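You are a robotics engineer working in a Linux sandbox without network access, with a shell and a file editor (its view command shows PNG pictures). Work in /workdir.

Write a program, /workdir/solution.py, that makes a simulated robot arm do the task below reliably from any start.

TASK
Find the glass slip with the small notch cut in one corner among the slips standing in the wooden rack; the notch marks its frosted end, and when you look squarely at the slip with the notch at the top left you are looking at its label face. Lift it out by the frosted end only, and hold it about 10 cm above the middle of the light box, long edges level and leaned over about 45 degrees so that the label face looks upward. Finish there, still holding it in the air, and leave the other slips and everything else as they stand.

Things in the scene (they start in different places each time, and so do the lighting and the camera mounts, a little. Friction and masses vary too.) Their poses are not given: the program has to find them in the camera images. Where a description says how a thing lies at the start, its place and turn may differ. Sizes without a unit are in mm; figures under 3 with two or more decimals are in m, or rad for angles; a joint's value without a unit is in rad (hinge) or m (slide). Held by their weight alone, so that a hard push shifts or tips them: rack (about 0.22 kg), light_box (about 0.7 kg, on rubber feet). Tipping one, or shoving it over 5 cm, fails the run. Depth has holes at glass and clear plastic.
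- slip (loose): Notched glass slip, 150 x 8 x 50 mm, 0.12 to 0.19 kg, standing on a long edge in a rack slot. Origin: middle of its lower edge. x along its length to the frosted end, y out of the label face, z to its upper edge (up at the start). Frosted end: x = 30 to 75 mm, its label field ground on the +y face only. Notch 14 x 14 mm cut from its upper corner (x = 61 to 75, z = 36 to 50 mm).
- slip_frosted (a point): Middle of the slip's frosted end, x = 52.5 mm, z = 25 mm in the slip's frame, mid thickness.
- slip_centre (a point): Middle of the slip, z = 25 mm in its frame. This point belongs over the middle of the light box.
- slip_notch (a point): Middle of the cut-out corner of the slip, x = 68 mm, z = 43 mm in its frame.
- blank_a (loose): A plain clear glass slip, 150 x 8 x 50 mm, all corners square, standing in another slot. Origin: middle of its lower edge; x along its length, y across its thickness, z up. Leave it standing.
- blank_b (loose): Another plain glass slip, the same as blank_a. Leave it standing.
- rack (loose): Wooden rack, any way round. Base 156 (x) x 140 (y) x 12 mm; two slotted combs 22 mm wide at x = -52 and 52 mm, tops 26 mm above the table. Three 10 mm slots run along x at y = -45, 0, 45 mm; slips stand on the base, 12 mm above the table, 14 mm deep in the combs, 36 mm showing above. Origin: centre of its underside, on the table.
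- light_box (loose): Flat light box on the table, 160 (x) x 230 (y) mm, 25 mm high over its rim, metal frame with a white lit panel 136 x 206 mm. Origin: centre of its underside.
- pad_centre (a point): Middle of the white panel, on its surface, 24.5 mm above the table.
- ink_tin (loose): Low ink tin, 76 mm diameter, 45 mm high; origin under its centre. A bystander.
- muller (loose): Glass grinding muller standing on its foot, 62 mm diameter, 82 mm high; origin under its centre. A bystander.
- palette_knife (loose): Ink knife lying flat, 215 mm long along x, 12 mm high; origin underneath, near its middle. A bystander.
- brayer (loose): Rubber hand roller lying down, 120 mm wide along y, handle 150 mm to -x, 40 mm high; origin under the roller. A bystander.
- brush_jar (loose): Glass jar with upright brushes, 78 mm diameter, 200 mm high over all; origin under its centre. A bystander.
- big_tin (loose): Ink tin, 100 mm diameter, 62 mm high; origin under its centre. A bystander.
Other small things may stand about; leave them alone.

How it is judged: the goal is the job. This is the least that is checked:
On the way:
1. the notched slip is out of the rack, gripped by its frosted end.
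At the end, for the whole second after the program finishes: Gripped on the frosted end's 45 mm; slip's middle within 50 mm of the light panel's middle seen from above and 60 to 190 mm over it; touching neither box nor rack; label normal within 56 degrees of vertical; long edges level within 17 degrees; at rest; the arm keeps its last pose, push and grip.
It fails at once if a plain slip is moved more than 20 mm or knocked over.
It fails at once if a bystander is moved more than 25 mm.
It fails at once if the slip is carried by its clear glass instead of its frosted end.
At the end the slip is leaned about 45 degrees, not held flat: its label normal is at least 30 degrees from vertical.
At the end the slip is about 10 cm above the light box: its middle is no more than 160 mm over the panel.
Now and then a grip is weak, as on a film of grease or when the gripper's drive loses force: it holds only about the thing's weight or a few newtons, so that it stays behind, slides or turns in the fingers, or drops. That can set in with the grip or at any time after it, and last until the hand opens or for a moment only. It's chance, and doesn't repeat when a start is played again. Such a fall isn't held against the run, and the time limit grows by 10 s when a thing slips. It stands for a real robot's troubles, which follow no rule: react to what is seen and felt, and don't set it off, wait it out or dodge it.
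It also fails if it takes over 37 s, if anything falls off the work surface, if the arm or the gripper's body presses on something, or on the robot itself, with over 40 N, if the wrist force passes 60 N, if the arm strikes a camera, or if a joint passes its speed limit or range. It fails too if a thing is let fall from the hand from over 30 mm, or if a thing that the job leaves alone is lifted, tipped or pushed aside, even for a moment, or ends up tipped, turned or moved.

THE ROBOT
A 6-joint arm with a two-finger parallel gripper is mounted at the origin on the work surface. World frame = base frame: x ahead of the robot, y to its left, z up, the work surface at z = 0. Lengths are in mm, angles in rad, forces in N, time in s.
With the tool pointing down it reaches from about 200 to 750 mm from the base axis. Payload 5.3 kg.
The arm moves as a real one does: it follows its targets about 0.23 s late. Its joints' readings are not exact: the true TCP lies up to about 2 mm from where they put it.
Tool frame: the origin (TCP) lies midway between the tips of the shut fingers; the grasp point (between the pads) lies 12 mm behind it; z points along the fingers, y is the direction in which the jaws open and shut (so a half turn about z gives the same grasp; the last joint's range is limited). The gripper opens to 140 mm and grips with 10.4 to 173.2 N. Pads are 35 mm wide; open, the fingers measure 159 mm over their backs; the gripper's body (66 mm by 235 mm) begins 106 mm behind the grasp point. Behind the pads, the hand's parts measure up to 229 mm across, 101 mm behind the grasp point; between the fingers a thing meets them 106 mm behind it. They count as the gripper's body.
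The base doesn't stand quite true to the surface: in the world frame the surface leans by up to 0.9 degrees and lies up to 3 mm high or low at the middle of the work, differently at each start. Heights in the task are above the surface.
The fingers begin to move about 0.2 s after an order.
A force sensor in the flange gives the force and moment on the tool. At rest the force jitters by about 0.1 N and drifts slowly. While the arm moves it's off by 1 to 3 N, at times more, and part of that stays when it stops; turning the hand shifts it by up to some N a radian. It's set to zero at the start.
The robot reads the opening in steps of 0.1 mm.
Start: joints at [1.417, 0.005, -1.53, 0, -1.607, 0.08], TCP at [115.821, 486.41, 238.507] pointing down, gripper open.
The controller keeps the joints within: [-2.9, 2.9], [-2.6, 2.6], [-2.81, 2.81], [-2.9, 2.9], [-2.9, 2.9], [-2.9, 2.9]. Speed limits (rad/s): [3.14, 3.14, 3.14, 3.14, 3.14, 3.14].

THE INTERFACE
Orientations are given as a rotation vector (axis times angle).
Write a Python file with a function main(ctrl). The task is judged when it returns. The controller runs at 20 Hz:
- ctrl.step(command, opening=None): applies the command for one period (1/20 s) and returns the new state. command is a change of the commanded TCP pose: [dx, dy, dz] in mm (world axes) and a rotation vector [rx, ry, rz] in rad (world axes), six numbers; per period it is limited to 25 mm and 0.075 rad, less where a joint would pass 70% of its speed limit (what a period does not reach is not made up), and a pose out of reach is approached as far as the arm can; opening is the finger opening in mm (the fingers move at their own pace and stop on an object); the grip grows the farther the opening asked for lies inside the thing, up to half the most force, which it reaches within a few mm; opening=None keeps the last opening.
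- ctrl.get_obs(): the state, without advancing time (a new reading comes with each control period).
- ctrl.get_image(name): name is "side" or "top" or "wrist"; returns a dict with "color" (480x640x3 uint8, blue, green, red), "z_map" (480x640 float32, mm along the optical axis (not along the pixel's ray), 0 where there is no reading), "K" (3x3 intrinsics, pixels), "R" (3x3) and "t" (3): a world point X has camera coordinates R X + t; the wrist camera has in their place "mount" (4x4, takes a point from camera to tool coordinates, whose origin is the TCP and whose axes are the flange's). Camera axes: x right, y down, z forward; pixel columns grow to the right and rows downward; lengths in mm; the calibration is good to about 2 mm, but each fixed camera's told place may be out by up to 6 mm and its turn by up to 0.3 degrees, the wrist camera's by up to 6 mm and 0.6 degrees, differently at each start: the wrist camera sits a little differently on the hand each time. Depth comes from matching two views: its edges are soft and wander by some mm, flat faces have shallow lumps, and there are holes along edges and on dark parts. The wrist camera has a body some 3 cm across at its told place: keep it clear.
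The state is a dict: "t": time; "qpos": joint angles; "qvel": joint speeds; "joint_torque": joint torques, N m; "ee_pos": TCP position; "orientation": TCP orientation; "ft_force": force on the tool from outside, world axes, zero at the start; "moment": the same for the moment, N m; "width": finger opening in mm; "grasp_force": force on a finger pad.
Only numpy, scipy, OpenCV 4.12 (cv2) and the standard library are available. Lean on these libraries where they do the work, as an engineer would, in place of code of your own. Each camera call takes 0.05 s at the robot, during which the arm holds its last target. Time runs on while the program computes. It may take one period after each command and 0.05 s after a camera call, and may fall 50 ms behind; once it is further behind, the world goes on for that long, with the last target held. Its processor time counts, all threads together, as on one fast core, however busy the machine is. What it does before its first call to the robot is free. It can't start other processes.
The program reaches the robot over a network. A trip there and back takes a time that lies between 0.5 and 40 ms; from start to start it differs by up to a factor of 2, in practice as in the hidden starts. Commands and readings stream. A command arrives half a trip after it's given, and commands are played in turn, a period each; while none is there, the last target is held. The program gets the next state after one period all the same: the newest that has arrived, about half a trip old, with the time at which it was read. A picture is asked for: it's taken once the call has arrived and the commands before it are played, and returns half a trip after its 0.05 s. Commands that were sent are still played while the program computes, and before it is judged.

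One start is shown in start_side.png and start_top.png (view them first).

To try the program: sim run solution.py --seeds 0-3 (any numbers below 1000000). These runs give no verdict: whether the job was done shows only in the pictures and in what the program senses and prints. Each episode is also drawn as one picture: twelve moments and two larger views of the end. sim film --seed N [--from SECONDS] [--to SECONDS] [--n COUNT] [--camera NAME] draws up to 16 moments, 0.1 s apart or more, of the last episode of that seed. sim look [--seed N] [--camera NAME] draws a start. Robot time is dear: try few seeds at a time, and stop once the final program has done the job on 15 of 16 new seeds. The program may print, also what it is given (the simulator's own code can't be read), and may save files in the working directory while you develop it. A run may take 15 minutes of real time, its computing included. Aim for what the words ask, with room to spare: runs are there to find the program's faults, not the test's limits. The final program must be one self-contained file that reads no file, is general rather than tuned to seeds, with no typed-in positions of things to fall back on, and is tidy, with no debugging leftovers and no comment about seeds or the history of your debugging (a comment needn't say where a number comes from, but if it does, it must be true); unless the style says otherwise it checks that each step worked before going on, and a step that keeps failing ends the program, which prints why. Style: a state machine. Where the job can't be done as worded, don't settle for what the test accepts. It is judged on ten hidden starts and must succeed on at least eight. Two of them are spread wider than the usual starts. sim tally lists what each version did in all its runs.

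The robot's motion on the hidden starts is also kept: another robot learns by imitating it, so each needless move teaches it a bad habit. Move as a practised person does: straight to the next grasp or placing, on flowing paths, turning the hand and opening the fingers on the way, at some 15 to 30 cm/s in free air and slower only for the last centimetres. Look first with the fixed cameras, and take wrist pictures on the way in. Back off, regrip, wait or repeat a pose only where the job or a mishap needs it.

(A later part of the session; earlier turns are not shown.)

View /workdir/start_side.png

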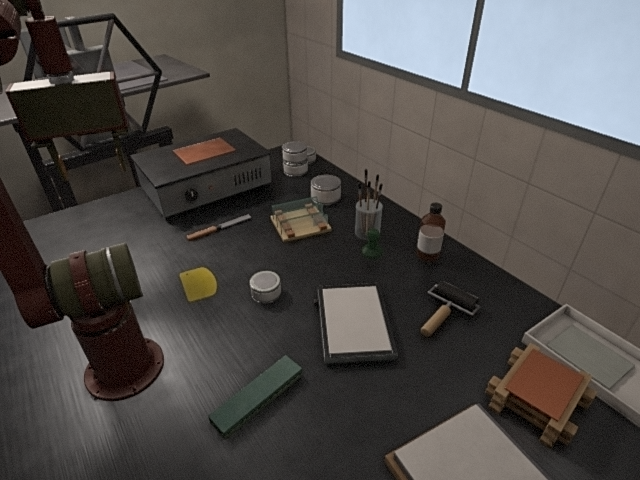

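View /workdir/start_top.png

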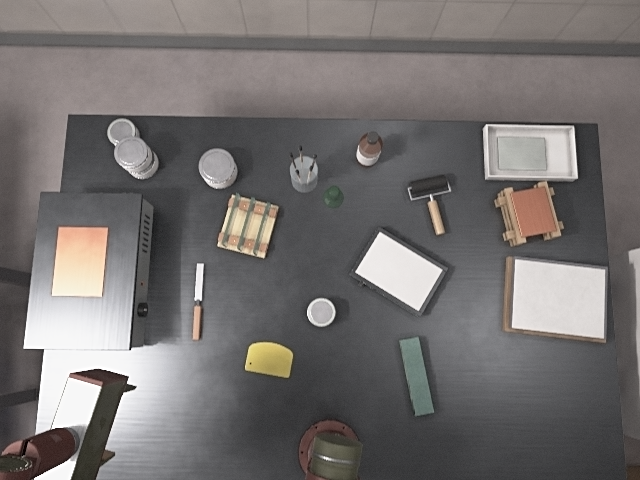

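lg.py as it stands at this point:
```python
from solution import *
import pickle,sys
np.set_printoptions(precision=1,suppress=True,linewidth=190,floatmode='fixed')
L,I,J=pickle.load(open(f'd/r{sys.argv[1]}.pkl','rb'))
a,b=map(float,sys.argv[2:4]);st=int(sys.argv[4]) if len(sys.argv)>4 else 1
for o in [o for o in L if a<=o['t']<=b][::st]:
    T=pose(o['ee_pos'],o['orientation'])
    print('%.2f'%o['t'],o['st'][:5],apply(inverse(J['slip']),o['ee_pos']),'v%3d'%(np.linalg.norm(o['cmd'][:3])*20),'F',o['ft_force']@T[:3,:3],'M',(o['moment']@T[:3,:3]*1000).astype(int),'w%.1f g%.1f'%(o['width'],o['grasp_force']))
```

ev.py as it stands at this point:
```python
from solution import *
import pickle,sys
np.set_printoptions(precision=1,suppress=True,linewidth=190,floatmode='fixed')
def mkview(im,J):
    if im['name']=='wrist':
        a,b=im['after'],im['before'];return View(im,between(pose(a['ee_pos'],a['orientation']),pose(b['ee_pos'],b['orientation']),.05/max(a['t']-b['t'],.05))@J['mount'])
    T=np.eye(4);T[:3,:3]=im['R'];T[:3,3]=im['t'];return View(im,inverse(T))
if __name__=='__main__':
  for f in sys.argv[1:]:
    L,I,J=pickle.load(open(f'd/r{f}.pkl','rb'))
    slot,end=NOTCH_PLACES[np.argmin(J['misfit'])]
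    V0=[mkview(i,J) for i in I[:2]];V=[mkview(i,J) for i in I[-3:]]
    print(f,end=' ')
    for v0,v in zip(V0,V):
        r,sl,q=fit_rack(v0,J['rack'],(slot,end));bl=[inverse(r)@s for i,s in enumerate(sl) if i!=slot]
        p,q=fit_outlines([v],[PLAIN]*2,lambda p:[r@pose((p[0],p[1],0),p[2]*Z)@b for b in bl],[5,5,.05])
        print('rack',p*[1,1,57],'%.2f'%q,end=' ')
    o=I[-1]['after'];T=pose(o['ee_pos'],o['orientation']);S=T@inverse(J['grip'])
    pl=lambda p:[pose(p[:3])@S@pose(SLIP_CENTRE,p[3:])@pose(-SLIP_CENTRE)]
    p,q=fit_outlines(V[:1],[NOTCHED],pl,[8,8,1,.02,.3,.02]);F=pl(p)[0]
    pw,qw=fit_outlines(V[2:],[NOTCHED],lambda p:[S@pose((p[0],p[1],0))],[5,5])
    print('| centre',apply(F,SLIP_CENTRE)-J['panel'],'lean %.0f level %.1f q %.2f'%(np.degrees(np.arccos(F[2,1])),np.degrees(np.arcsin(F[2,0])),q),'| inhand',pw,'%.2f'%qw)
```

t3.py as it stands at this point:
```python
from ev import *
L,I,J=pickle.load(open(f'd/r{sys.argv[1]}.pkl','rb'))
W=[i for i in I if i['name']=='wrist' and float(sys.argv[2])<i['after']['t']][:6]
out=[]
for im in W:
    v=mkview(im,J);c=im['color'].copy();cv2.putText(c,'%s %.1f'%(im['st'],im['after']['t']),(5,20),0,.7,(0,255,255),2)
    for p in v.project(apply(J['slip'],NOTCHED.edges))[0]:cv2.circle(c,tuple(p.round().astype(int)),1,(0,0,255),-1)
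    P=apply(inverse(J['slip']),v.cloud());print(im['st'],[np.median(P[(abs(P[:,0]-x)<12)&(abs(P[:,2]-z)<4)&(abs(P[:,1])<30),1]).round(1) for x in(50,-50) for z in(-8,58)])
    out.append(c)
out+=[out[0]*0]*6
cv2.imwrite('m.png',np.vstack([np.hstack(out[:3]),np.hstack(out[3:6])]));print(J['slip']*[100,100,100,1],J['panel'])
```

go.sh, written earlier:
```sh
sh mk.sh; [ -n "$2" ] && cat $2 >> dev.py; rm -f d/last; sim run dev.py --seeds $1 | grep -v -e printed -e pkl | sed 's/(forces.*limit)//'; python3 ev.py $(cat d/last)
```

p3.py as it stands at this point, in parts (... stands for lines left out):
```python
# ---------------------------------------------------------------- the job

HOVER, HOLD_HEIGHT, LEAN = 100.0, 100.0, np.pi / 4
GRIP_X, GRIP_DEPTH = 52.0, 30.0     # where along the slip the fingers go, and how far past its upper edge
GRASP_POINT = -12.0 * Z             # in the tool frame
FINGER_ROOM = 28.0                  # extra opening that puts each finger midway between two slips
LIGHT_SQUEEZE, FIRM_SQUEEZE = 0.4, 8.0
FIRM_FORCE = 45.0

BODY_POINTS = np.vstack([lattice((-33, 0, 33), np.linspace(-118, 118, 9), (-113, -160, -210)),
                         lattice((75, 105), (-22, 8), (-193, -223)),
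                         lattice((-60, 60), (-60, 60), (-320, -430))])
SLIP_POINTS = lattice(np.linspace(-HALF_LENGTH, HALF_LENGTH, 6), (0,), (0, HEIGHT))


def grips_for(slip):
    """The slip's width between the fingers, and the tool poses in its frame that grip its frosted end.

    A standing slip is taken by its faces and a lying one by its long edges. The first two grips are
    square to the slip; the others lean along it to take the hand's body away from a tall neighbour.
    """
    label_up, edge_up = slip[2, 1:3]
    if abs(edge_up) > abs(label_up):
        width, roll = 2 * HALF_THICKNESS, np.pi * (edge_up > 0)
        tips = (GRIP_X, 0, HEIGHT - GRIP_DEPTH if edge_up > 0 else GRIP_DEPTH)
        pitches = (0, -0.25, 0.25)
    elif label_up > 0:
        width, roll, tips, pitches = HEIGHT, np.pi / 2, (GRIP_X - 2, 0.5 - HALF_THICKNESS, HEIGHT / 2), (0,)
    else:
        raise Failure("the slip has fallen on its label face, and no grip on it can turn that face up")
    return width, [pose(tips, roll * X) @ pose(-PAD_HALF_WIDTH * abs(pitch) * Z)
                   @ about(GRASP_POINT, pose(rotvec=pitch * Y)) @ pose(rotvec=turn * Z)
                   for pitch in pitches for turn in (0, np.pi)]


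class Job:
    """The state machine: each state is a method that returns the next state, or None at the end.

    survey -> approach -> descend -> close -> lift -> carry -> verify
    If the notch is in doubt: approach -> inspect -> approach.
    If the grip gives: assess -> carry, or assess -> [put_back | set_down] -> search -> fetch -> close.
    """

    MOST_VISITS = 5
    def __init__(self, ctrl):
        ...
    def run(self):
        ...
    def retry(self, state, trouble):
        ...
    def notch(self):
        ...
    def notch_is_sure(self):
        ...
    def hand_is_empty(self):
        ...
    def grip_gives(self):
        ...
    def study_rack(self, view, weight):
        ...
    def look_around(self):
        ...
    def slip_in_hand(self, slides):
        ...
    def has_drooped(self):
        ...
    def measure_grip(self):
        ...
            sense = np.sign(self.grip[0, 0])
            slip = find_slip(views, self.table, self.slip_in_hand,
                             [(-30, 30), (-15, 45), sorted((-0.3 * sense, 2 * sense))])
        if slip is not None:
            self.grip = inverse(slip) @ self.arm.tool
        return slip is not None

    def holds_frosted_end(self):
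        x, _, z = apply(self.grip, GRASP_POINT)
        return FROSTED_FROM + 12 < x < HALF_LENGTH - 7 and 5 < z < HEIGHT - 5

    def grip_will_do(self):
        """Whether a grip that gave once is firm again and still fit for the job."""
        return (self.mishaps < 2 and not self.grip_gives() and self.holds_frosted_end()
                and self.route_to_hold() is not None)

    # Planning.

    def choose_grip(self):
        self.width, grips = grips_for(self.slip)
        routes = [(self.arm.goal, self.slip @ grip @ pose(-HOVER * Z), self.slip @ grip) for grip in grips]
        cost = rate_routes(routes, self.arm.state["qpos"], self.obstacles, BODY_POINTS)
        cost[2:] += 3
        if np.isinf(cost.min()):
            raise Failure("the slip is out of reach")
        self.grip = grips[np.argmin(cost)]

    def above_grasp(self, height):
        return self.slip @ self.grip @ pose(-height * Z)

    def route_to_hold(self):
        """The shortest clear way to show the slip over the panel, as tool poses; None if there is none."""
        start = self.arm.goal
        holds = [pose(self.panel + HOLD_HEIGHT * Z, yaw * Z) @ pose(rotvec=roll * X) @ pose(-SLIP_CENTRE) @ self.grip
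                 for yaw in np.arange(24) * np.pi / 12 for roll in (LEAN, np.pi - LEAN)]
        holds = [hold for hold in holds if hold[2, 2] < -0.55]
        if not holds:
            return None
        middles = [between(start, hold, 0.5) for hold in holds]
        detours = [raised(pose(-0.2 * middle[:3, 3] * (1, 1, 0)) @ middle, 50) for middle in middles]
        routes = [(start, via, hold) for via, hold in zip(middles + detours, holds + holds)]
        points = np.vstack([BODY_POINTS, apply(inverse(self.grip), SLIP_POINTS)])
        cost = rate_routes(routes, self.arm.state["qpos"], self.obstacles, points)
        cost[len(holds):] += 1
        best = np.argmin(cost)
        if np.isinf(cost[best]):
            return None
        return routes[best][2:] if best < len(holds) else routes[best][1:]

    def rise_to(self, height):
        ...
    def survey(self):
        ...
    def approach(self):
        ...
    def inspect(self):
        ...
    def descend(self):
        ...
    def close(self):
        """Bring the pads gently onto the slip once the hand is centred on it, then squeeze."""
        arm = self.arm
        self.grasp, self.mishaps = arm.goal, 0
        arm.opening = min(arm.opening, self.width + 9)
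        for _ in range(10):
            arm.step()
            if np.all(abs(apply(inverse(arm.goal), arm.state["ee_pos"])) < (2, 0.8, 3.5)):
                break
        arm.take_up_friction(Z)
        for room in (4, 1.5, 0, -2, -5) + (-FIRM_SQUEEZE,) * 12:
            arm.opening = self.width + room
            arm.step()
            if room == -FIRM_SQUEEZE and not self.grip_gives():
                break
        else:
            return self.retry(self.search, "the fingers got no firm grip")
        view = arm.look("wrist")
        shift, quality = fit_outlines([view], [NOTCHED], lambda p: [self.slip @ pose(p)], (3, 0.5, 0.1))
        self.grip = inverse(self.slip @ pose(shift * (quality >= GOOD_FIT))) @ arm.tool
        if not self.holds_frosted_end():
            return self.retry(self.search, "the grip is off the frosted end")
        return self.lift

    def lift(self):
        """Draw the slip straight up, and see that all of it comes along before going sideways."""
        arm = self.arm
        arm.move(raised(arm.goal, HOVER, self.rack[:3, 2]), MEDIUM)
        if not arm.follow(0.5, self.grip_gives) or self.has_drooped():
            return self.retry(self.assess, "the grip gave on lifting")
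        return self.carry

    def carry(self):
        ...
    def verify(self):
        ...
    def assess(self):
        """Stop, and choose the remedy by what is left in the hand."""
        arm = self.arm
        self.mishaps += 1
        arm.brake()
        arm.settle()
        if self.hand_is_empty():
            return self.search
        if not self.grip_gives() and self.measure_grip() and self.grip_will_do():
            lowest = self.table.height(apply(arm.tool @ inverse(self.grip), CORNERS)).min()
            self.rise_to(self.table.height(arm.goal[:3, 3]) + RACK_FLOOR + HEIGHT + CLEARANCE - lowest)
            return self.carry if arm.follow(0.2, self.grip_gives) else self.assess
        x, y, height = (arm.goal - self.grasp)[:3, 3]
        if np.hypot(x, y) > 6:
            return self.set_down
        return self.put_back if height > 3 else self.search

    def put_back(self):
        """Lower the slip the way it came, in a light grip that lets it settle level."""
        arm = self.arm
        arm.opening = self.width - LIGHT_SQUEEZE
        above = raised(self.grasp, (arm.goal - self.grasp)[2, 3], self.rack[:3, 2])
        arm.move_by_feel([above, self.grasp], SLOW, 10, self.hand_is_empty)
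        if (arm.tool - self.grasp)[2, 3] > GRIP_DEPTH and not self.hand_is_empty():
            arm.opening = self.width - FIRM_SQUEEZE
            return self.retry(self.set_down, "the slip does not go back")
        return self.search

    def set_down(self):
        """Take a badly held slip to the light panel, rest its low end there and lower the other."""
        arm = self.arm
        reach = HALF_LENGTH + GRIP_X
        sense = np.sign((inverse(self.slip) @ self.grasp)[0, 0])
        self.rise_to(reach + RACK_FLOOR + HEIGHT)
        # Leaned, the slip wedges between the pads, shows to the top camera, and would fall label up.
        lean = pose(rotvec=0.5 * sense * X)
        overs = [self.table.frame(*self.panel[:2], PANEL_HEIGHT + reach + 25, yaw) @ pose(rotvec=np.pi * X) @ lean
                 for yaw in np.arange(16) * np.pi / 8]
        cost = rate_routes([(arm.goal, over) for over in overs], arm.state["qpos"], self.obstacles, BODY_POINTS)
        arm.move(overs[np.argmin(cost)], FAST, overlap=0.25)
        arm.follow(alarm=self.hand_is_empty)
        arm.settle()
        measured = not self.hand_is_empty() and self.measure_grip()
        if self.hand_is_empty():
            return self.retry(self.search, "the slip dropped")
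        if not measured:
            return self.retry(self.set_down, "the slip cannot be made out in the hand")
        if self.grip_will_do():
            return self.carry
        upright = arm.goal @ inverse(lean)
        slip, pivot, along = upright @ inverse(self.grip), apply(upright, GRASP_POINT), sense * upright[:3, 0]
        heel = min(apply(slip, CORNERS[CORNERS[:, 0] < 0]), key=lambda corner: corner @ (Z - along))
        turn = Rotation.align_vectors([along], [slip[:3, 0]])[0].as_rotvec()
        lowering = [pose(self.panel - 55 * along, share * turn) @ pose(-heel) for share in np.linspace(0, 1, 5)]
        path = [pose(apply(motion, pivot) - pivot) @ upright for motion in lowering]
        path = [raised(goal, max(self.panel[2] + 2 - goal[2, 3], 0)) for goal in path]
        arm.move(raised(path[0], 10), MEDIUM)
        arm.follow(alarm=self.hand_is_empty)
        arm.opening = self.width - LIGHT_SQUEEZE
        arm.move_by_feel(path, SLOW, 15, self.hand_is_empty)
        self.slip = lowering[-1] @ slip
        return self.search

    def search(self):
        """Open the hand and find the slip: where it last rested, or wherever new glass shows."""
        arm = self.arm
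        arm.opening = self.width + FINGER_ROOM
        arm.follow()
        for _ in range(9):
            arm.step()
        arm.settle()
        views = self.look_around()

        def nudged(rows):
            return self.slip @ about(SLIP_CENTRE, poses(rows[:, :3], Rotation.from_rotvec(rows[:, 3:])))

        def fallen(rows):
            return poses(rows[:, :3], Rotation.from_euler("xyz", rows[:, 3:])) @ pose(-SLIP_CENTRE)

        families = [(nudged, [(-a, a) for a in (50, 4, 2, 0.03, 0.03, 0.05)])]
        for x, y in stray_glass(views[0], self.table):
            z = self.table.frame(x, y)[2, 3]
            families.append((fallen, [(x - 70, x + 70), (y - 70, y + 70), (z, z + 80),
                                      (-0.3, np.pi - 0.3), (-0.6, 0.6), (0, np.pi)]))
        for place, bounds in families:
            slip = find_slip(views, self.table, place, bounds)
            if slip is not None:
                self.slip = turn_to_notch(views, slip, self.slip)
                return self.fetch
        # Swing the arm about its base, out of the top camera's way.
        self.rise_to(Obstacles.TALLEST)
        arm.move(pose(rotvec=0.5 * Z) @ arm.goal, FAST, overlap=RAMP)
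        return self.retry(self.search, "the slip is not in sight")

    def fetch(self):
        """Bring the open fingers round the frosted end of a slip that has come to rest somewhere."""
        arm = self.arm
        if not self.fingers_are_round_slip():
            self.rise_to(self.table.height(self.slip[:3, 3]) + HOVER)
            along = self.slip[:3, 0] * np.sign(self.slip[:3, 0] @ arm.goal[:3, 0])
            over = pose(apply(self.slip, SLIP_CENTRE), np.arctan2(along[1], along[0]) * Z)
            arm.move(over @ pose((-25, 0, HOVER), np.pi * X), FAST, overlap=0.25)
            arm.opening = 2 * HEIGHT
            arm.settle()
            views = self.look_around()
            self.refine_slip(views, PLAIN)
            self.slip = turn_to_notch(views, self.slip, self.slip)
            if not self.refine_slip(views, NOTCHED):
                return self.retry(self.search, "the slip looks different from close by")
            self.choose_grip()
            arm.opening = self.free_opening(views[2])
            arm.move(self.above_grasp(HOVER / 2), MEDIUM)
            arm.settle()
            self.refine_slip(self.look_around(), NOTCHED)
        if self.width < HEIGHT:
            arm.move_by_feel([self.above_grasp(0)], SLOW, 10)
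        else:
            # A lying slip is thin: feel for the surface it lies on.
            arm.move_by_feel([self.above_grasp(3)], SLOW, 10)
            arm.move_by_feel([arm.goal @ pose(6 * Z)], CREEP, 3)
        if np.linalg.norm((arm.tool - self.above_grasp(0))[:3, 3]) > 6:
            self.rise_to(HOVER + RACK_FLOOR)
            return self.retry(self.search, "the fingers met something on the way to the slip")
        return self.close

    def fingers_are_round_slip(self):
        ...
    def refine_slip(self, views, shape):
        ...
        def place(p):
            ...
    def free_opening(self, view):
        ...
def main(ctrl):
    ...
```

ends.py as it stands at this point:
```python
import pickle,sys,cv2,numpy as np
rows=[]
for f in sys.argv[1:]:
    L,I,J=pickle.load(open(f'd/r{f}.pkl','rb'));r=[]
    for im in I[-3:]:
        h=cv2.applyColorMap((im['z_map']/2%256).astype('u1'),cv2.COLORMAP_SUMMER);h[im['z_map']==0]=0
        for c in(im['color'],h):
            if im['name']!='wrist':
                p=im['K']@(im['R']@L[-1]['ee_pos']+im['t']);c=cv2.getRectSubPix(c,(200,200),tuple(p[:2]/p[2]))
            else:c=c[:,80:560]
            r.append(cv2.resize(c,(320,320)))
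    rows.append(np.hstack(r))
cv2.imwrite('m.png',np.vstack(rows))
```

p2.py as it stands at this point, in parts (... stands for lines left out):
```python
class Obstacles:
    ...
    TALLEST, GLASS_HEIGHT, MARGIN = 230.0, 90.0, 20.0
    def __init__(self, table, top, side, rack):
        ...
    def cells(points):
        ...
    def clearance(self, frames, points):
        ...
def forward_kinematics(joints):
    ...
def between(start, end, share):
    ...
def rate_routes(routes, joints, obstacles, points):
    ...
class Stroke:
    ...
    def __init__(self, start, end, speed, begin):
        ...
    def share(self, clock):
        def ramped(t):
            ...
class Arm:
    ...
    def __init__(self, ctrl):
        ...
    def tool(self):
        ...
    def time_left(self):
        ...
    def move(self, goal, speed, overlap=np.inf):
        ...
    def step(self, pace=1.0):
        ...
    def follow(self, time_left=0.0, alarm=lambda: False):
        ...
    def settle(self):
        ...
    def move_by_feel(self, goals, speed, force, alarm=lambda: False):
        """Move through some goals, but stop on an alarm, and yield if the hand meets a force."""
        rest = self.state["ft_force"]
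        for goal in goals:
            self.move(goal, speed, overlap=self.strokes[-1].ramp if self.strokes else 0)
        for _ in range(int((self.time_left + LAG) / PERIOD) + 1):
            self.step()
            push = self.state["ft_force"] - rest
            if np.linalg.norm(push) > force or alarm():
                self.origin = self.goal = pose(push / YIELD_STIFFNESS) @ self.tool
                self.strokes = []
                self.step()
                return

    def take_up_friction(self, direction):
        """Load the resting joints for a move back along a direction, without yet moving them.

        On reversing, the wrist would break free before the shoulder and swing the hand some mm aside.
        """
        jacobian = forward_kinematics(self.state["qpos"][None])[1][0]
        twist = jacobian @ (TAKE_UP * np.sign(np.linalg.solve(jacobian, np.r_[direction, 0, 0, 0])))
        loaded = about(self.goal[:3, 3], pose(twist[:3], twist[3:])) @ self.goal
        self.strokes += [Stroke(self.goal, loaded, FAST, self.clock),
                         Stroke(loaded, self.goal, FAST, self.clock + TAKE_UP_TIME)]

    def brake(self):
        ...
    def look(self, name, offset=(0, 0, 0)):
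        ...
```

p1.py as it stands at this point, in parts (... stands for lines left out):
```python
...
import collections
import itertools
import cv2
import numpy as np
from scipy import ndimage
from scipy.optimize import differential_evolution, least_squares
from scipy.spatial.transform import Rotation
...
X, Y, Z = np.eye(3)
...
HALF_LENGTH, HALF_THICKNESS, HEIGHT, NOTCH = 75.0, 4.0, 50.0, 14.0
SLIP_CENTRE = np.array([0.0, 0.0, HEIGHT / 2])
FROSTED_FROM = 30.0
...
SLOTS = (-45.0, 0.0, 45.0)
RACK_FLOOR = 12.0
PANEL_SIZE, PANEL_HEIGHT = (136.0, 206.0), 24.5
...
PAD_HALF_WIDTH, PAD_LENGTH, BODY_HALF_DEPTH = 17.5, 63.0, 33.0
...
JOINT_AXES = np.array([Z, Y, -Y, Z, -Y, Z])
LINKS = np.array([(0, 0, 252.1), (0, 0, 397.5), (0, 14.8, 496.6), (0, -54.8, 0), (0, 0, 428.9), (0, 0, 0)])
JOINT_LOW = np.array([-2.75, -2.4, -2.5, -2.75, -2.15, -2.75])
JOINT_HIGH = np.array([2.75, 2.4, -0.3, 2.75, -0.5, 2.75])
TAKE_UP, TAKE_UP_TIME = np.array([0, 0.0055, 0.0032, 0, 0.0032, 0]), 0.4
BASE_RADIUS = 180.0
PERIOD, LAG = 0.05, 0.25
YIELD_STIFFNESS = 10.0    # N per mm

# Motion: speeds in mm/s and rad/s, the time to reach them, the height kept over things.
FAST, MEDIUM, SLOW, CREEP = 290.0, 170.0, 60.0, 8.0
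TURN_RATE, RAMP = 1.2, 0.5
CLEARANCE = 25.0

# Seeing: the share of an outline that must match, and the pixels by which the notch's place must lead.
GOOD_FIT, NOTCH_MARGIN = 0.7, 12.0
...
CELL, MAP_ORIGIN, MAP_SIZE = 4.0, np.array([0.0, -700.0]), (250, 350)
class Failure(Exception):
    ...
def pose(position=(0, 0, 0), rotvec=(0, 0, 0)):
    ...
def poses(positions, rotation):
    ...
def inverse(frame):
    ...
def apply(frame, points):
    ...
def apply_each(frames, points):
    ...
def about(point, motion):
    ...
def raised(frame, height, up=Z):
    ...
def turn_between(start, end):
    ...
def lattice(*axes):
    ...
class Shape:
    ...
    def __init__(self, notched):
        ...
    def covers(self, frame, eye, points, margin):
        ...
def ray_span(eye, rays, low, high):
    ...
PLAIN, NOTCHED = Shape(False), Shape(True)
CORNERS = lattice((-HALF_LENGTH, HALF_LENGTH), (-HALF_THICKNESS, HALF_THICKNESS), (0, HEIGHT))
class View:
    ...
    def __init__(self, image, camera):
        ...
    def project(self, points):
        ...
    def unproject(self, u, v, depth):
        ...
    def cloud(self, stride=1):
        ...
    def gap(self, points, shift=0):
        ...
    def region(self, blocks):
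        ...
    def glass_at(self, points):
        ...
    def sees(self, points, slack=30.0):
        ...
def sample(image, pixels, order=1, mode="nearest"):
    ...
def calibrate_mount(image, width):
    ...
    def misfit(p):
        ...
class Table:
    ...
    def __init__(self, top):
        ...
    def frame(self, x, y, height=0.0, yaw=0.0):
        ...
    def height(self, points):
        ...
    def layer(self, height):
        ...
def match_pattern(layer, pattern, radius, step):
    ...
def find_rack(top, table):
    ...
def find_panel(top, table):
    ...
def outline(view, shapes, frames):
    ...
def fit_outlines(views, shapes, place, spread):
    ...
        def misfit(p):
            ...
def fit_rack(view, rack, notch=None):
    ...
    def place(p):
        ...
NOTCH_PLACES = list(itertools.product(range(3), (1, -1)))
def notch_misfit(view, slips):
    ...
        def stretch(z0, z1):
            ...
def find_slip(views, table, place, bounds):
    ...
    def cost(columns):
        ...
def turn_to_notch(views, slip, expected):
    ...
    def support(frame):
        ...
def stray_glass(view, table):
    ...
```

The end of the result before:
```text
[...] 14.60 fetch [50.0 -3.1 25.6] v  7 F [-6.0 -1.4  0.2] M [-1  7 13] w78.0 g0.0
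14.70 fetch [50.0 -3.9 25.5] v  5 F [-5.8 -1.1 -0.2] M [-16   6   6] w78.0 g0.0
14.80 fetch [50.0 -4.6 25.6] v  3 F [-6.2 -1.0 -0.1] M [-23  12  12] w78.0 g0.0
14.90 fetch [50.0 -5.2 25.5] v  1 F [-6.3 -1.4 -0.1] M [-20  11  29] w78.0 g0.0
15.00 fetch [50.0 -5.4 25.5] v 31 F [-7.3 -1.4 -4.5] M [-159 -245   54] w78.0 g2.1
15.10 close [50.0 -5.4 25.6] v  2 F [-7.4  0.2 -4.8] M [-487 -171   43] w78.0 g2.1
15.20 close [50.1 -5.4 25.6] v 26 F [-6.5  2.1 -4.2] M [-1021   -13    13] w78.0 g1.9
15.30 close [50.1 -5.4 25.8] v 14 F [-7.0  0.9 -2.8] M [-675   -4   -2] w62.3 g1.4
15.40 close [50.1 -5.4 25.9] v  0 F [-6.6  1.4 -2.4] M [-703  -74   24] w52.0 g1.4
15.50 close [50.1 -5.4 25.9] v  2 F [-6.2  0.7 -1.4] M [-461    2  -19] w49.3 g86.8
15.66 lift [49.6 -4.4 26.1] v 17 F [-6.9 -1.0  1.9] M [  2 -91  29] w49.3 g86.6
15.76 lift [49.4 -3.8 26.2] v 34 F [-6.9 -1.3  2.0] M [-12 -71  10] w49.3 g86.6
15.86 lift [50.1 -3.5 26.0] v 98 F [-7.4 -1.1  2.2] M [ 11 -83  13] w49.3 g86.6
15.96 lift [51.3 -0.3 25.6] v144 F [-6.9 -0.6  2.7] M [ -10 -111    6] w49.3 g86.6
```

```bash
cd /workdir; python3 lg.py 33826 5.3 6.8 2; sed -i 's/17.5, 63.0/17.5, 62.0/' p1.py; python3 - <<'E'
s=open('p3.py').read()
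a=s.index("def grips_for");b=s.index("class Job")
s=s[:a]+'''def grips_for(slip):
    """The slip's width between the fingers, and the tool poses in its frame that grip its frosted end.

    The grips come in pairs a half turn apart, the best pair first. A standing slip is taken by its
    faces; the hand may lean along it to avoid a tall neighbour. A lying slip is taken by its long
    edges; if its label is down, with the hand leaning far out, ready to turn it end over end.
    """
    label_up, edge_up = slip[2, 1:3]
    if abs(edge_up) > abs(label_up):
        width = 2 * HALF_THICKNESS
        square = pose((GRIP_X, 0, HEIGHT - GRIP_DEPTH), np.pi * X) if edge_up > 0 else pose((GRIP_X, 0, GRIP_DEPTH))
        grips = [square @ pose(-PAD_HALF_WIDTH * abs(pitch) * Z) @ about(GRASP_POINT, pose(rotvec=pitch * Y))
                 for pitch in (0, -0.25, 0.25)]
    else:
        width, up = HEIGHT, np.sign(label_up)
        square = pose((GRIP_X, -up * HALF_THICKNESS, HEIGHT / 2), up * np.pi / 2 * X)
        grips = [square] if up > 0 else [square @ pose(rotvec=pitch * Y) @ pose(-PAD_HALF_WIDTH * X)
                                         for pitch in (-0.8, -0.6)]
    return width, [grip @ pose(rotvec=turn * Z) for grip in grips for turn in (0, np.pi)]


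'''+s[b:]
a=s.index("        upright = arm.goal @");b=s.index("    def search")
s=s[:a]+'''        upright = arm.goal @ inverse(lean)
        self.lower_onto_panel(upright, upright, sense * upright[:3, 0], GRASP_POINT)
        return self.search

    def turn_over(self):
        """Swing a slip that lay label down past upright, and lay it on the light panel label up."""
        arm = self.arm
        self.rise_to(HANGING_HEIGHT)
        places = [self.table.frame(*self.panel[:2], PANEL_HEIGHT + 50, yaw) for yaw in np.arange(16) * np.pi / 8]
        steep = pose(-HEEL_OFFSET * X, -1.3 * Y) @ pose(rotvec=np.pi / 2 * X) @ pose(HALF_LENGTH * X - SLIP_CENTRE)
        cost = self.rate_carrying([(arm.goal, place @ steep @ self.grip) for place in places])
        if np.isinf(cost.min()):
            raise Failure("the slip has fallen label down where the arm cannot turn it over")
        place = places[np.argmin(cost)]
        arm.move(place @ steep @ self.grip, FAST, overlap=RAMP)
        if arm.follow(alarm=self.hand_is_empty):
            upright = place @ pose(rotvec=np.pi * (Y if arm.goal[:3, 1] @ place[:3, 1] > 0 else X))
            self.lower_onto_panel(arm.goal, upright, place[:3, 0], apply(inverse(self.grip), SLIP_CENTRE + GRIP_X * X))
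        return self.search

    def lower_onto_panel(self, first, last, along, pivot):
        """Rest the slip's free end on the panel and lower the held end until it points along a direction.

        The slip turns about a pivot between the pads while the hand turns from one orientation to another.
        """
        arm, slip = self.arm, first @ inverse(self.grip)
        heel = min(apply(slip, CORNERS[CORNERS[:, 0] < 0]), key=lambda corner: corner @ (Z - along))
        heel -= first[:3, 1] * apply(inverse(first), heel)[1]
        turn = Rotation.align_vectors([along], [slip[:3, 0]])[0].as_rotvec()
        path = []
        for share in np.linspace(0, 1, 5):
            lowering = pose(self.panel - HEEL_OFFSET * along, share * turn) @ pose(-heel)
            tool = between(first, last, share)
            tool[:3, 3] += apply(lowering @ first, pivot) - apply(tool, pivot)
            tool[2, 3] = max(tool[2, 3], self.panel[2] + 4)
            path.append(tool)
        arm.move(raised(path[0], 10), MEDIUM)
        if arm.follow(alarm=self.hand_is_empty):
            arm.opening = self.width - LIGHT_SQUEEZE
            arm.move_by_feel(path, SLOW, 15, self.hand_is_empty)
        self.slip = lowering @ slip

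'''+s[b:]
s=s.replace('''        reach = HALF_LENGTH + GRIP_X
''','').replace("self.rise_to(reach + RACK_FLOOR + HEIGHT)","self.rise_to(HANGING_HEIGHT)").replace("PANEL_HEIGHT + reach + 25","HANGING_HEIGHT")
s=s.replace("FIRM_FORCE = 45.0\n","""FIRM_FORCE = 45.0
HANGING_HEIGHT = 195.0              # of the fingertips, for a slip that hangs from them to clear the rack
HEEL_OFFSET = 55.0                  # from the panel's middle to where a slip's free end is set down
""")
s=s.replace('''        points = np.vstack([BODY_POINTS, apply(inverse(self.grip), SLIP_POINTS)])
        cost = rate_routes(routes, self.arm.state["qpos"], self.obstacles, points)
''','''        cost = self.rate_carrying(routes)
''').replace('''    def route_to_hold''','''    def rate_carrying(self, routes):
        points = np.vstack([BODY_POINTS, apply(inverse(self.grip), SLIP_POINTS)])
        return rate_routes(routes, self.arm.state["qpos"], self.obstacles, points)

    def route_to_hold''')
s=s.replace('''"the grip gave on lifting")
        return self.carry''','''"the grip gave on lifting")
        return self.turn_over if self.slip[2, 1] < -0.7 else self.carry''')
s=s.replace("-> fetch -> close.\n","-> fetch -> close.\n    If the slip fell label down: lift -> turn_over -> search.\n")
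open('p3.py','w').write(s)
E
(cat hook.txt; echo "FAULTS={33826:('carry',0.9,30,8)};DEFAULT=lambda k:('carry',0.55+k%7*.07,30,8)") > h.py; sh go.sh 0,4,5,6 h.py
```

```text
5.30 close [ -39.4  -27.3 -207.2] v  0 F [ 1.3  4.0 -0.3] M [-260   71    6] w7.8 g65.0
5.47 lift [ -39.3  -27.3 -207.2] v  9 F [ 1.2  4.3 -0.0] M [-251   45    9] w7.6 g86.6
5.57 lift [ -39.1  -27.3 -207.0] v 11 F [ 0.2  4.5 -0.9] M [-292 -135   10] w7.9 g12.0
5.67 lift [ -39.1  -27.2 -207.0] v 12 F [ 0.5  4.4 -0.9] M [-270 -111   -2] w7.9 g10.7
5.77 asses [ -39.1  -27.3 -207.0] v  0 F [1.1 4.5 1.7] M [-249   30  -10] w7.9 g10.7
5.87 asses [ -39.8  -28.3 -206.3] v  0 F [1.4 5.5 1.0] M [-459   32  -10] w7.9 g10.7
5.97 put_b [ -39.7  -30.1 -206.3] v  0 F [1.2 4.9 0.6] M [-196   -8   -1] w7.9 g10.7
6.07 put_b [ -39.6  -31.2 -206.5] v  0 F [1.7 3.4 1.3] M [-87  37  51] w7.9 g10.7
6.17 put_b [ -39.3  -31.9 -206.6] v 20 F [1.7 3.6 2.2] M [-156  151   30] w7.9 g20.6
6.27 put_b [ -39.3  -32.0 -206.7] v 37 F [1.5 4.3 2.8] M [-170  132   27] w7.9 g14.9
6.37 put_b [ -39.3  -32.0 -206.7] v  3 F [1.6 4.1 2.5] M [-185  132   25] w7.9 g14.9
6.47 put_b [ -39.3  -32.0 -206.7] v  0 F [1.6 3.9 2.4] M [-171  133   37] w7.9 g14.9
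6.57 put_b [ -38.6  -32.0 -207.4] v  0 F [0.8 4.0 2.4] M [-181  131   25] w7.9 g14.9
6.67 put_b [ -37.9  -31.8 -208.0] v  0 F [ 2.7  2.1 -0.6] M [349 118 112] w7.9 g14.9
6.77 searc [ -37.9  -31.6 -208.0] v  0 F [  2.7  -0.5 -11.6] M [1060   16   89] w7.9 g14.9
seed 0: ran (11.96 s, 0.62 s of it while the program computed)
  peaks : {'wrist_N': 3.78, 'joint_speed': 0.29}
    survey@0.0 q1.00 4 [-7  7] q1.00 4 [-23   6] approach@0.2 q0.90 4 [-134    6] descend@3.6 q0.94 4 [-144    6] close@4.8 q0.97 lift@5.3 carry@6.0 FAULT ('carry', 0.9, 30, 8) 6.96 the grip gave on the way; next: assess
    assess@7.4 search@7.9 q0.11 q0.31 q0.93 q0.92 fetch@8.5 q0.96 q0.99 Stopped: the slip is out of reach
    
    end 10.4 q [ 0.1   0.12 -1.68  0.   -1.35 -0.08] w 99.964 f 0.0
seed 4: ran (11.47 s, 0.54 s of it while the program computed)
  peaks : {'wrist_N': 2.78, 'joint_speed': 0.33}
    survey@0.0 q1.00 3 [-1  0] q0.95 3 [-9  4] approach@0.2 q0.92 3 [-104   14] descend@3.4 q0.97 3 [-112   14] close@4.6 q1.00 lift@5.2 carry@5.9 FAULT ('carry', 0.9000000000000001, 30, 8) 6.76 the grip gave on the way; next: assess
    assess@7.2 search@7.6 q0.45 q0.48 q0.94 q0.94 fetch@8.2 q0.93 q0.97 Stopped: the slip is out of reach
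    
    end 9.9 q [ 0.21  0.07 -1.73  0.   -1.34  0.5 ] w 99.964 f 0.0
seed 5: ran (19.4 s, 0.58 s of it while the program computed)
  peaks : {'wrist_N': 7.53, 'joint_speed': 0.4}
    survey@0.0 q1.00 5 [-4  3] q0.98 5 [-11   9] approach@0.2 q0.96 5 [-7  9] descend@3.7 q0.97 5 [-18  31] close@4.9 q1.00 lift@5.6 carry@6.3 FAULT ('carry', 0.76, 30, 8) 7.10 the grip gave on the way; next: assess
    assess@7.5 search@7.9 q0.21 q0.12 q0.94 q0.94 fetch@8.5 q0.95 q1.00 q1.00 close@14.2 q1.00 lift@14.7 carry@15.4 verify@17.4 q0.99 Done: the notched slip is held over the light box, label up.
    
    end 17.9 q [ 0.1   0.17 -1.77  0.86 -1.06 -0.02] w 49.312000000000005 f 86.6
seed 6: ran (18.92 s, 0.89 s of it while the program computed)
  peaks : {'wrist_N': 36.61, 'joint_speed': 0.28}
    survey@0.0 q1.00 2 [-3  2] q1.00 2 [-14  11] approach@0.2 q0.94 2 [-80  11] descend@3.2 q0.97 2 [-86  11] close@4.3 q1.00 lift@5.0 carry@5.6 FAULT ('carry', 0.6900000000000001, 30, 8) 6.33 the grip gave on the way; next: assess
    assess@6.7 search@7.2 q0.58 q0.42 q0.45 q0.67 q0.83 q0.84 fetch@7.8 q0.91 q0.96 q0.96 close@14.0 q0.25 lift@14.6 carry@15.3 verify@16.8 q0.88 Done: the notched slip is held over the light box, label up.
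    
    end 17.4 q [ 0.05  0.34 -1.56  0.77 -1.48 -0.38] w 49.446000000000005 f 86.3
seed 0 drawn, picture: /workdir/pics/film_41_0.png
seed 4 drawn, picture: /workdir/pics/film_41_4.png
seed 5 drawn, picture: /workdir/pics/film_41_5.png
seed 6 drawn, picture: /workdir/pics/film_41_6.png
4 run
33826 rack [-0.2  0.9  0.4] 1.00 rack [-0.7  1.2  0.2] 1.00 | centre [ -39.5 -131.0   84.8] lean 93 level -6.9 q 0.00 | inhand [-5.4 -8.0] 0.17
42558 rack [-0.1 -0.2 -0.1] 1.00 rack [ 0.0 -0.1 -0.0] 0.93 | centre [ -71.9 -150.0   83.0] lean 90 level 0.1 q 0.00 | inhand [ -5.9 -12.5] 0.07
41443 rack [ 0.0 -0.0 -0.0] 1.00 rack [ 0.0 -0.1 -0.0] 0.99 | centre [ -1.1  -2.1 100.4] lean 45 level -0.9 q 1.00 | inhand [-0.1 -0.5] 0.96
19609 rack [-0.6  0.7 -0.3] 1.00 rack [-0.2  0.6 -0.1] 0.99 | centre [-4.4 -2.7 99.1] lean 45 level -0.5 q 1.00 | inhand [-2.9 -9.4] 0.40
```

```bash
cd /workdir; cat > t4.py <<'E'
from ev import *
np.set_printoptions(precision=2)
for f in (33826,42558):
    L,I,J=pickle.load(open(f'd/r{f}.pkl','rb'));print(J['slip'][:3])
    for g in grips_for(J['slip'])[1]:
        q=L[-1]['qpos'][None];A=forward_kinematics(q)[0][0];r=[]
        for B in (J['slip']@g@pose(-100*Z),J['slip']@g):
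            for s in np.linspace(0,1,30):
                T=between(A,B,s)
                for _ in range(3):
                    F,Jc=forward_kinematics(q);q=q+np.clip(np.linalg.solve(Jc[0],np.r_[(T-F[0])[:3,3],turn_between(F[0],T)]),-.2,.2)
            r.append(q[0]);A=B
        print(*r)
E
python3 t4.py; python3 lg.py 19609 12.2 15.2 2; python3 t3.py 19609 7 2>/dev/null
```

View /workdir/m.png

```text
[[  0.98  -0.00  -0.18 559.52]
 [  0.18   0.01   0.98  -6.57]
 [  0.00  -1.00   0.01   7.10]]
[ 0.14  1.37  0.02 -0.08 -2.40 -0.12] [ 0.13  1.37  0.02 -0.04 -2.40 -0.08]
[ 0.14  1.31 -0.18  0.12 -2.31  3.22] [ 0.13  1.31 -0.18 -0.02 -2.28  3.10]
[ 0.13  1.17 -0.20 -0.02 -2.19 -0.06] [ 0.13  1.04 -0.71 -0.03 -1.99 -0.06]
[ 0.13  1.35 -0.01 -0.10 -2.37  2.84] [ 0.13  1.83  0.70 -0.05 -2.61  3.05]
[[  0.96  -0.01   0.29 523.48]
 [ -0.29  -0.00   0.96  36.67]
 [ -0.01  -1.00  -0.01   7.68]]
[-0.01  1.38 -0.01  0.19 -2.44  0.35] [-0.01  1.77  0.53  0.44 -2.65  0.60]
[ 0.04  1.42 -0.00  0.43 -2.46 -2.21] [-0.00  1.23 -0.46  0.26 -2.22 -2.77]
[ 0.00  1.14 -0.35  0.21 -2.23  0.38] [ 0.02  0.94 -0.86  0.19 -1.92  0.33]
[ 0.00  1.14 -0.35  0.21 -2.23 -2.76] [ 0.02  0.94 -0.86  0.19 -1.92 -2.81]
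12.23 fetch [53.5 28.0 25.1] v 59 F [ 0.1  1.9 -0.6] M [-91   5 -47] w78.0 g0.0
12.33 fetch [53.1 21.6 24.8] v 55 F [-0.2  2.4 -1.1] M [-110  -44  -11] w78.0 g0.0
12.43 fetch [53.0 15.6 24.6] v 41 F [ 0.3  1.9 -0.8] M [-87  32 -50] w78.0 g0.0
12.53 fetch [52.9 10.0 24.5] v 22 F [-0.4  2.3 -1.0] M [-131  -37  -65] w78.0 g0.0
12.63 fetch [52.9  5.5 24.4] v  7 F [-0.8  2.7 -0.2] M [-81   7 -33] w78.0 g0.0
12.73 fetch [52.9  2.5 24.4] v  0 F [-0.8  1.5  0.3] M [-84   0 -32] w78.0 g0.0
12.83 fetch [52.9  0.8 24.4] v  0 F [-0.2  1.5  0.4] M [-58   6 -55] w78.0 g0.0
12.93 fetch [53.0  0.1 24.5] v  0 F [ 0.3  1.6 -0.2] M [-68  21 -36] w78.0 g0.0
13.03 fetch [52.8 -0.2 24.7] v  0 F [-0.0  1.5  0.5] M [-75  30 -41] w78.0 g0.0
13.13 fetch [52.5 -0.3 24.9] v  1 F [0.3 1.9 0.2] M [-49  19 -55] w78.0 g0.0
13.23 fetch [52.3 -0.4 25.1] v  3 F [ 0.3  2.2 -0.0] M [-82  14 -55] w78.0 g0.0
13.33 fetch [52.2 -0.6 25.1] v  5 F [-0.1  2.4  0.1] M [-66  15 -47] w78.0 g0.0
13.43 fetch [52.1 -0.9 25.1] v  7 F [-0.3  1.8  0.1] M [-60  30 -39] w78.0 g0.0
13.53 fetch [52.0 -1.4 25.1] v  8 F [0.0 2.1 0.2] M [-103   16  -38] w78.0 g0.0
13.63 fetch [52.0 -2.0 25.1] v  8 F [-0.3  2.4 -0.3] M [-93   9 -41] w78.0 g0.0
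13.73 fetch [52.0 -2.7 25.2] v  8 F [-0.4  2.7  0.2] M [-103  -12  -55] w78.0 g0.0
13.83 fetch [52.0 -3.5 25.1] v  7 F [-0.7  2.2 -0.6] M [-87   5 -25] w78.0 g0.0
13.93 fetch [52.0 -4.3 25.1] v  5 F [-0.6  2.2  0.1] M [-62  -3 -24] w78.0 g0.0
14.03 fetch [52.0 -4.4 25.1] v 62 F [ -1.7   0.7 -10.6] M [ 774 -228  -92] w78.0 g5.1
14.13 close [52.0 -4.4 25.2] v  2 F [ -1.9   0.7 -11.2] M [ 766 -211  -74] w78.0 g5.5
14.23 close [52.1 -4.4 25.1] v 28 F [ -1.5   0.9 -11.0] M [ 758 -128  -68] w78.0 g5.4
14.33 close [52.7 -4.6 23.3] v 15 F [ -0.1 -24.3 -27.2] M [7819  -18  -90] w62.6 g13.6
14.43 close [52.8 -4.7 22.5] v  0 F [  0.6 -16.5 -22.8] M [5388  110  -40] w52.3 g11.4
14.53 close [52.9 -4.7 22.5] v  2 F [ -0.4 -15.6 -23.1] M [5249   27  -11] w49.4 g87.0
14.70 lift [52.8 -4.7 22.5] v 19 F [ -0.4 -15.8 -23.5] M [5259   16   -4] w49.4 g86.9
14.80 lift [52.8 -4.7 22.5] v 33 F [ -0.3 -15.8 -23.3] M [5285   21   -8] w49.4 g86.9
14.90 lift [52.8 -4.7 22.4] v 98 F [  2.9 -12.8 -19.4] M [4268  852   17] w49.4 g87.5
15.00 lift [52.3 -4.4 22.2] v144 F [0.1 3.0 2.6] M [-221  190  -51] w49.4 g86.3
15.10 lift [50.8  2.2 20.7] v168 F [0.1 1.4 3.3] M [-36  43 -28] w49.4 g86.3
15.20 lift [51.8 16.3 21.7] v169 F [1.5 2.3 2.7] M [-59 137 -31] w49.4 g86.3
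search [np.float64(-3.5), np.float64(-3.9), np.float64(nan), np.float64(nan)]
fetch [np.float64(-3.3), np.float64(-3.9), np.float64(-3.9), np.float64(-4.4)]
fetch [np.float64(-3.6), np.float64(-4.3), np.float64(-4.0), np.float64(-4.8)]
close [np.float64(nan), np.float64(nan), np.float64(nan), np.float64(nan)]
lift [np.float64(-1.7), np.float64(-2.1), np.float64(nan), np.float64(nan)]
verify [np.float64(nan), np.float64(nan), np.float64(nan), np.float64(nan)]
[[ 62.4   1.0  78.2 442.7]
 [ 78.2   0.2 -62.4 -28.2]
 [ -0.8 100.0  -0.7   8.6]
 [  0.0   0.0   0.0   1.0]] [462.4 280.8  27.8]
```

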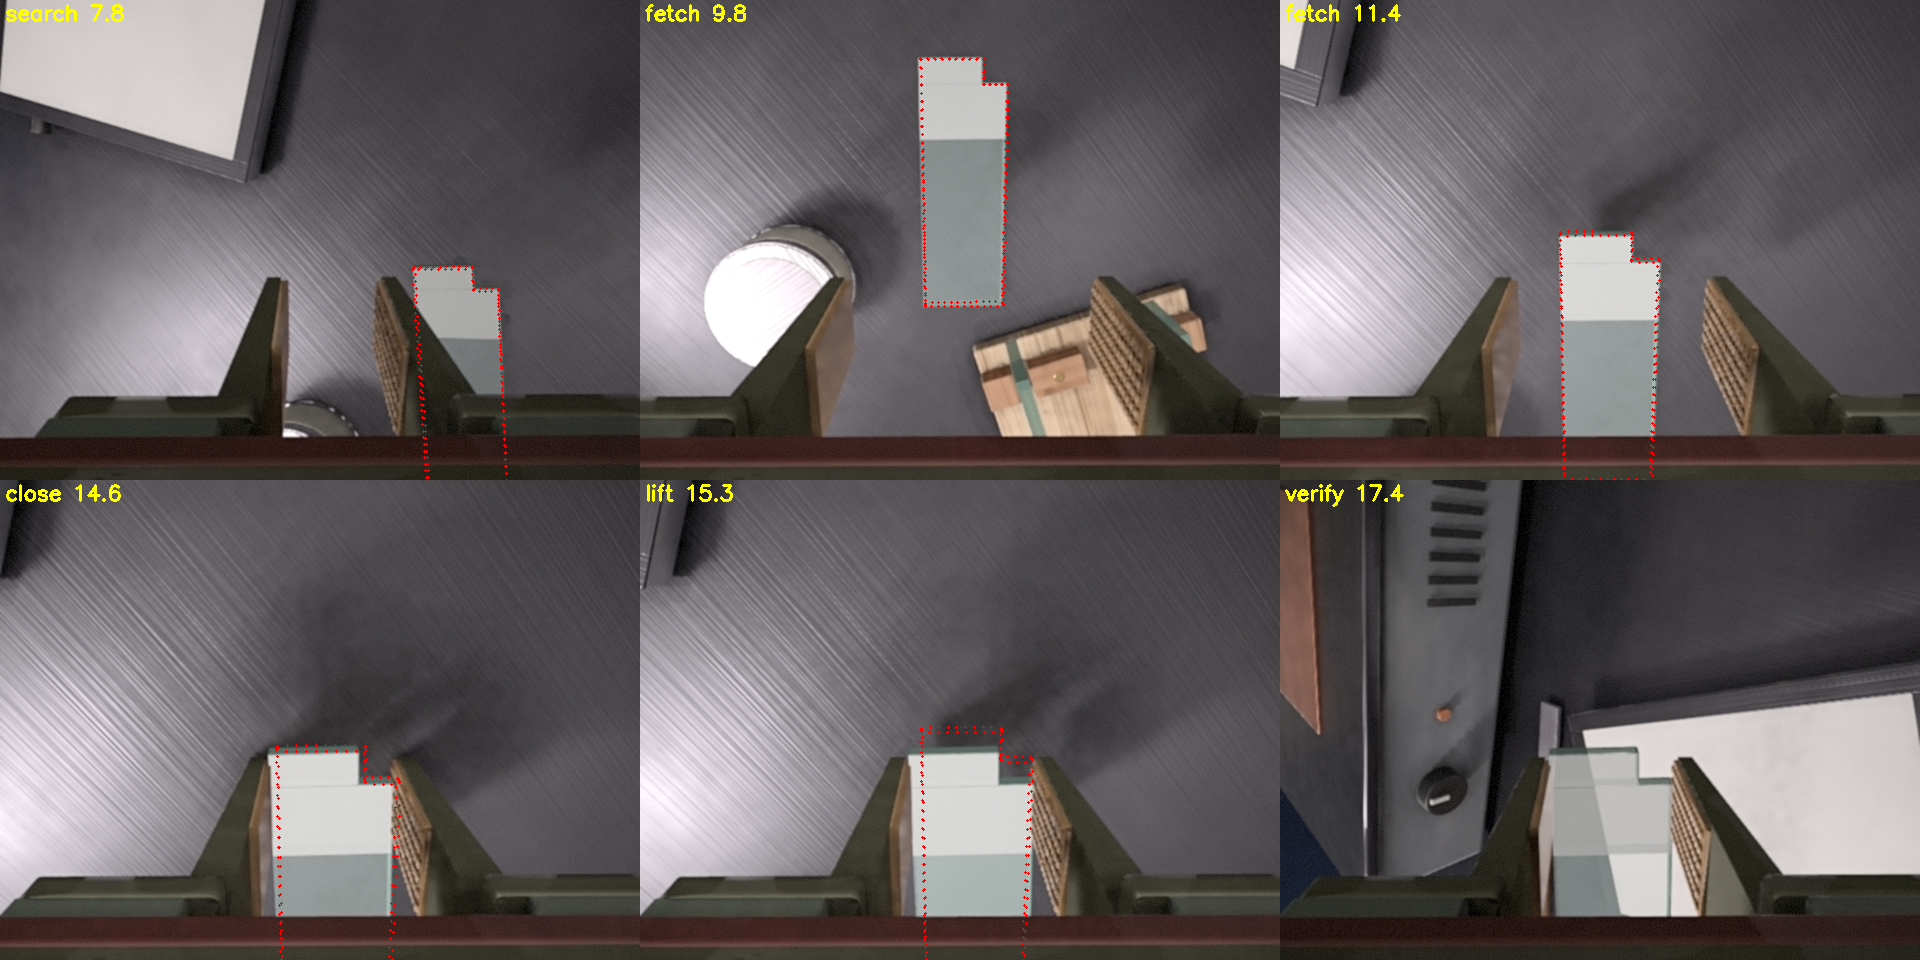

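```bash
cd /workdir; python3 - <<'E'
s=open('p2.py').read()
a=s.index('''            push = self.state["ft_force"] - rest''');b=s.index("    def take_up")
s=s[:a]+'''            if np.linalg.norm(self.state["ft_force"] - rest) > force or alarm():
                self.ease_off(rest)
                return

    def ease_off(self, rest):
        """Stop at once, and give way until the force on the hand is back at its resting value."""
        self.strokes, stop = [], self.tool
        for _ in range(12):
            push = self.state["ft_force"] - rest
            if np.linalg.norm(push) < 2.5:
                break
            self.origin = raised(stop, 3.0, push / np.linalg.norm(push))
            self.step()
        self.origin = self.goal = stop
        self.step()

'''+s[b:]
open('p2.py','w').write(s)
s=open('p1.py').read()
s=s.replace("YIELD_STIFFNESS = 10.0    # N per mm\n","")
open('p1.py','w').write(s)
s=open('p3.py').read()
s=s.replace("self.slip @ grip @ pose(-HOVER * Z), self","withdrawn(self.slip @ grip, HOVER), self").replace("return self.slip @ self.grip @ pose(-height * Z)","return withdrawn(self.slip @ self.grip, height)")
s=s.replace('''class Job:''','''def withdrawn(tool, height):
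    """A tool pose drawn up in the plane between its pads."""
    return raised(tool, height, Z - tool[2, 1] * tool[:3, 1])


class Job:''').replace("[arm.goal @ pose(6 * Z)]","[self.above_grasp(-3)]").replace("(-0.8, -0.6)]","(-0.8, -0.6, -0.4)]").replace("-1.3 * Y","-1.35 * Y")
s=s.replace("        cost[2:] += 3\n","        cost += 3 * (np.arange(len(grips)) // 2)\n")
s=s.replace("[above, self.grasp], SLOW","[above, raised(self.grasp, 3)], SLOW").replace("if height > 3 else","if height > 6 else")
a=s.index('        view = arm.look("wrist")\n        shift');b=s.index("        if not self.holds_frosted_end():\n            return self.retry(self.search")
s=s[:a]+'''        view = arm.look("wrist")
        in_hand = inverse(arm.tool) @ self.slip
        shift, quality = fit_outlines([view], [NOTCHED], lambda p: [arm.tool @ pose(p) @ in_hand], (3, 2, 0.1))
        self.grip = inverse(pose(shift) @ in_hand if quality >= GOOD_FIT else in_hand)
'''+s[b:]
a=s.index("    def holds_frosted_end");b=s.index("    def grip_will_do")
s=s[:a]+'''    def holds_frosted_end(self):
        """Whether the pads have a fair patch of the slip between them, well within its frosted end."""
        pad = apply(self.grip, PAD_POINTS)
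        patch = pad[np.all((pad >= CORNERS[0]) & (pad <= CORNERS[-1]), axis=1)]
        least_area = 20 if self.width == HEIGHT else 300
        return len(patch) > least_area and patch[:, 0].mean() > FROSTED_FROM + 12

'''+s[b:]
s=s.replace("SLIP_POINTS = ","PAD_POINTS = lattice(np.arange(-PAD_HALF_WIDTH, PAD_HALF_WIDTH) + 0.5, (0,), np.arange(-PAD_LENGTH, 0))\nSLIP_POINTS = ")
open('p3.py','w').write(s)
E
sh go.sh 0,4,6 h.py
```

```text
seed 0: ran (11.92 s, 0.63 s of it while the program computed)
  peaks : {'wrist_N': 3.83, 'joint_speed': 0.28}
    survey@0.0 q1.00 4 [-7  7] q1.00 4 [-23   6] approach@0.2 q0.90 4 [-133    6] descend@3.6 q0.95 4 [-142    6] close@4.8 q1.00 lift@5.4 carry@6.0 FAULT ('carry', 0.9, 30, 8) 6.97 the grip gave on the way; next: assess
    assess@7.4 search@7.9 q0.12 q0.12 q0.93 q0.92 fetch@8.5 q0.96 q1.00 Stopped: there is no room for the fingers beside the fallen slip
    
    end 10.3 q [ 0.1   0.11 -1.68  0.   -1.35 -0.13] w 99.964 f 0.0
seed 4: stopped at 35.21 s: the program stopped with an error, or used up its computing time (35.21 s, 0.81 s of it while the program computed)
  peaks : {'wrist_N': 14.83, 'joint_speed': 0.51}
    Traceback (most recent call last):
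      File "/workdir/dev.py", line 1219, in main
        _pk.dump((r.L,r.I,{k:v for k,v in list(vars(j).items())+[('mount',j.arm.mount),('plane',j.table.plane)] if isinstance(v,(np.ndarray,list,dict))}),open(fn,'wb'))
        ~~~~~~~~^^^^^^^^^^^^^^^^^^^^^^^^^^^^^^^^^^^^^^^^^^^^^^^^^^^^^^^^^^^^^^^^^^^^^^^^^^^^^^^^^^^^^^^^^^^^^^^^^^^^^^^^^^^^^^^^^^^^^^^^^^^^^^^^^^^^^^^^^^^^^^^^^^^^^^^^
    OSError: [Errno 27] File too large
    survey@0.0 q1.00 3 [-1  0] q0.95 3 [-9  4] approach@0.2 q0.95 3 [-97  15] descend@3.4 q0.97 3 [-105   15] close@4.6 q1.00 lift@5.2 carry@5.9 FAULT ('carry', 0.9000000000000001, 30, 8) 6.76 the grip gave on the way; next: assess
    assess@7.2 search@7.6 q0.45 q0.45 q0.93 q0.93 fetch@8.2 q0.92 q0.96 q0.96 close@14.7 q0.67 lift@15.2 turn_over@15.9 search@20.4 q0.77 q0.76 fetch@21.0 q0.95 q1.00 q1.00 close@27.7 q0.89 lift@28.3 the grip gave on lifting; next: assess
    assess@28.5 search@28.5 q0.94 q0.94 fetch@29.1 q0.94 q1.00 q1.00 close@35.0 Stopped: dev cut
    
    end 35.0 q [ 0.37  0.25 -1.7  -0.02 -1.21 -1.19] w 77.988 f 0.0
seed 6: ran (22.93 s, 1.09 s of it while the program computed)
  peaks : {'wrist_N': 36.24, 'joint_speed': 0.28}
    survey@0.0 q1.00 2 [-3  2] q1.00 2 [-14  11] approach@0.2 q0.93 2 [-80  11] descend@3.2 q0.96 2 [-86  11] close@4.3 q1.00 lift@5.0 carry@5.6 FAULT ('carry', 0.6900000000000001, 30, 8) 6.33 the grip gave on the way; next: assess
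    assess@6.7 search@7.2 q0.38 q0.61 q0.37 q0.60 q0.53 q0.45 the slip is not in sight; next: search
    search@7.9 q0.51 q0.57 q0.93 q0.93 fetch@11.0 q0.90 q0.96 q0.97 close@18.1 q0.83 lift@18.6 carry@19.3 verify@20.8 q0.94 Done: the notched slip is held over the light box, label up.
    
    end 21.5 q [ 0.05  0.34 -1.56  0.77 -1.48 -0.39] w 49.446000000000005 f 86.3
seed 0 drawn, picture: /workdir/pics/film_44_0.png
seed 4 drawn, picture: /workdir/pics/film_44_4.png
seed 6 drawn, picture: /workdir/pics/film_44_6.png
3 run
33826 rack [-0.3  0.7  0.2] 1.00 rack [-0.7  1.1  0.0] 1.00 | centre [ -10.6 -182.3   64.7] lean 157 level 9.5 q 0.46 | inhand [-24.1   2.2] 0.07
19609 rack [-0.5  0.8 -0.3] 1.00 rack [-0.1  0.7 -0.1] 1.00 | centre [-3.6 -4.2 98.8] lean 45 level -0.4 q 1.00 | inhand [-0.1 -0.4] 0.78
Traceback (most recent call last):
  File "/workdir/ev.py", line 10, in <module>
    L,I,J=pickle.load(open(f'd/r{f}.pkl','rb'))
          ~~~~~~~~~~~^^^^^^^^^^^^^^^^^^^^^^^^^^
_pickle.UnpicklingError: pickle data was truncated
```

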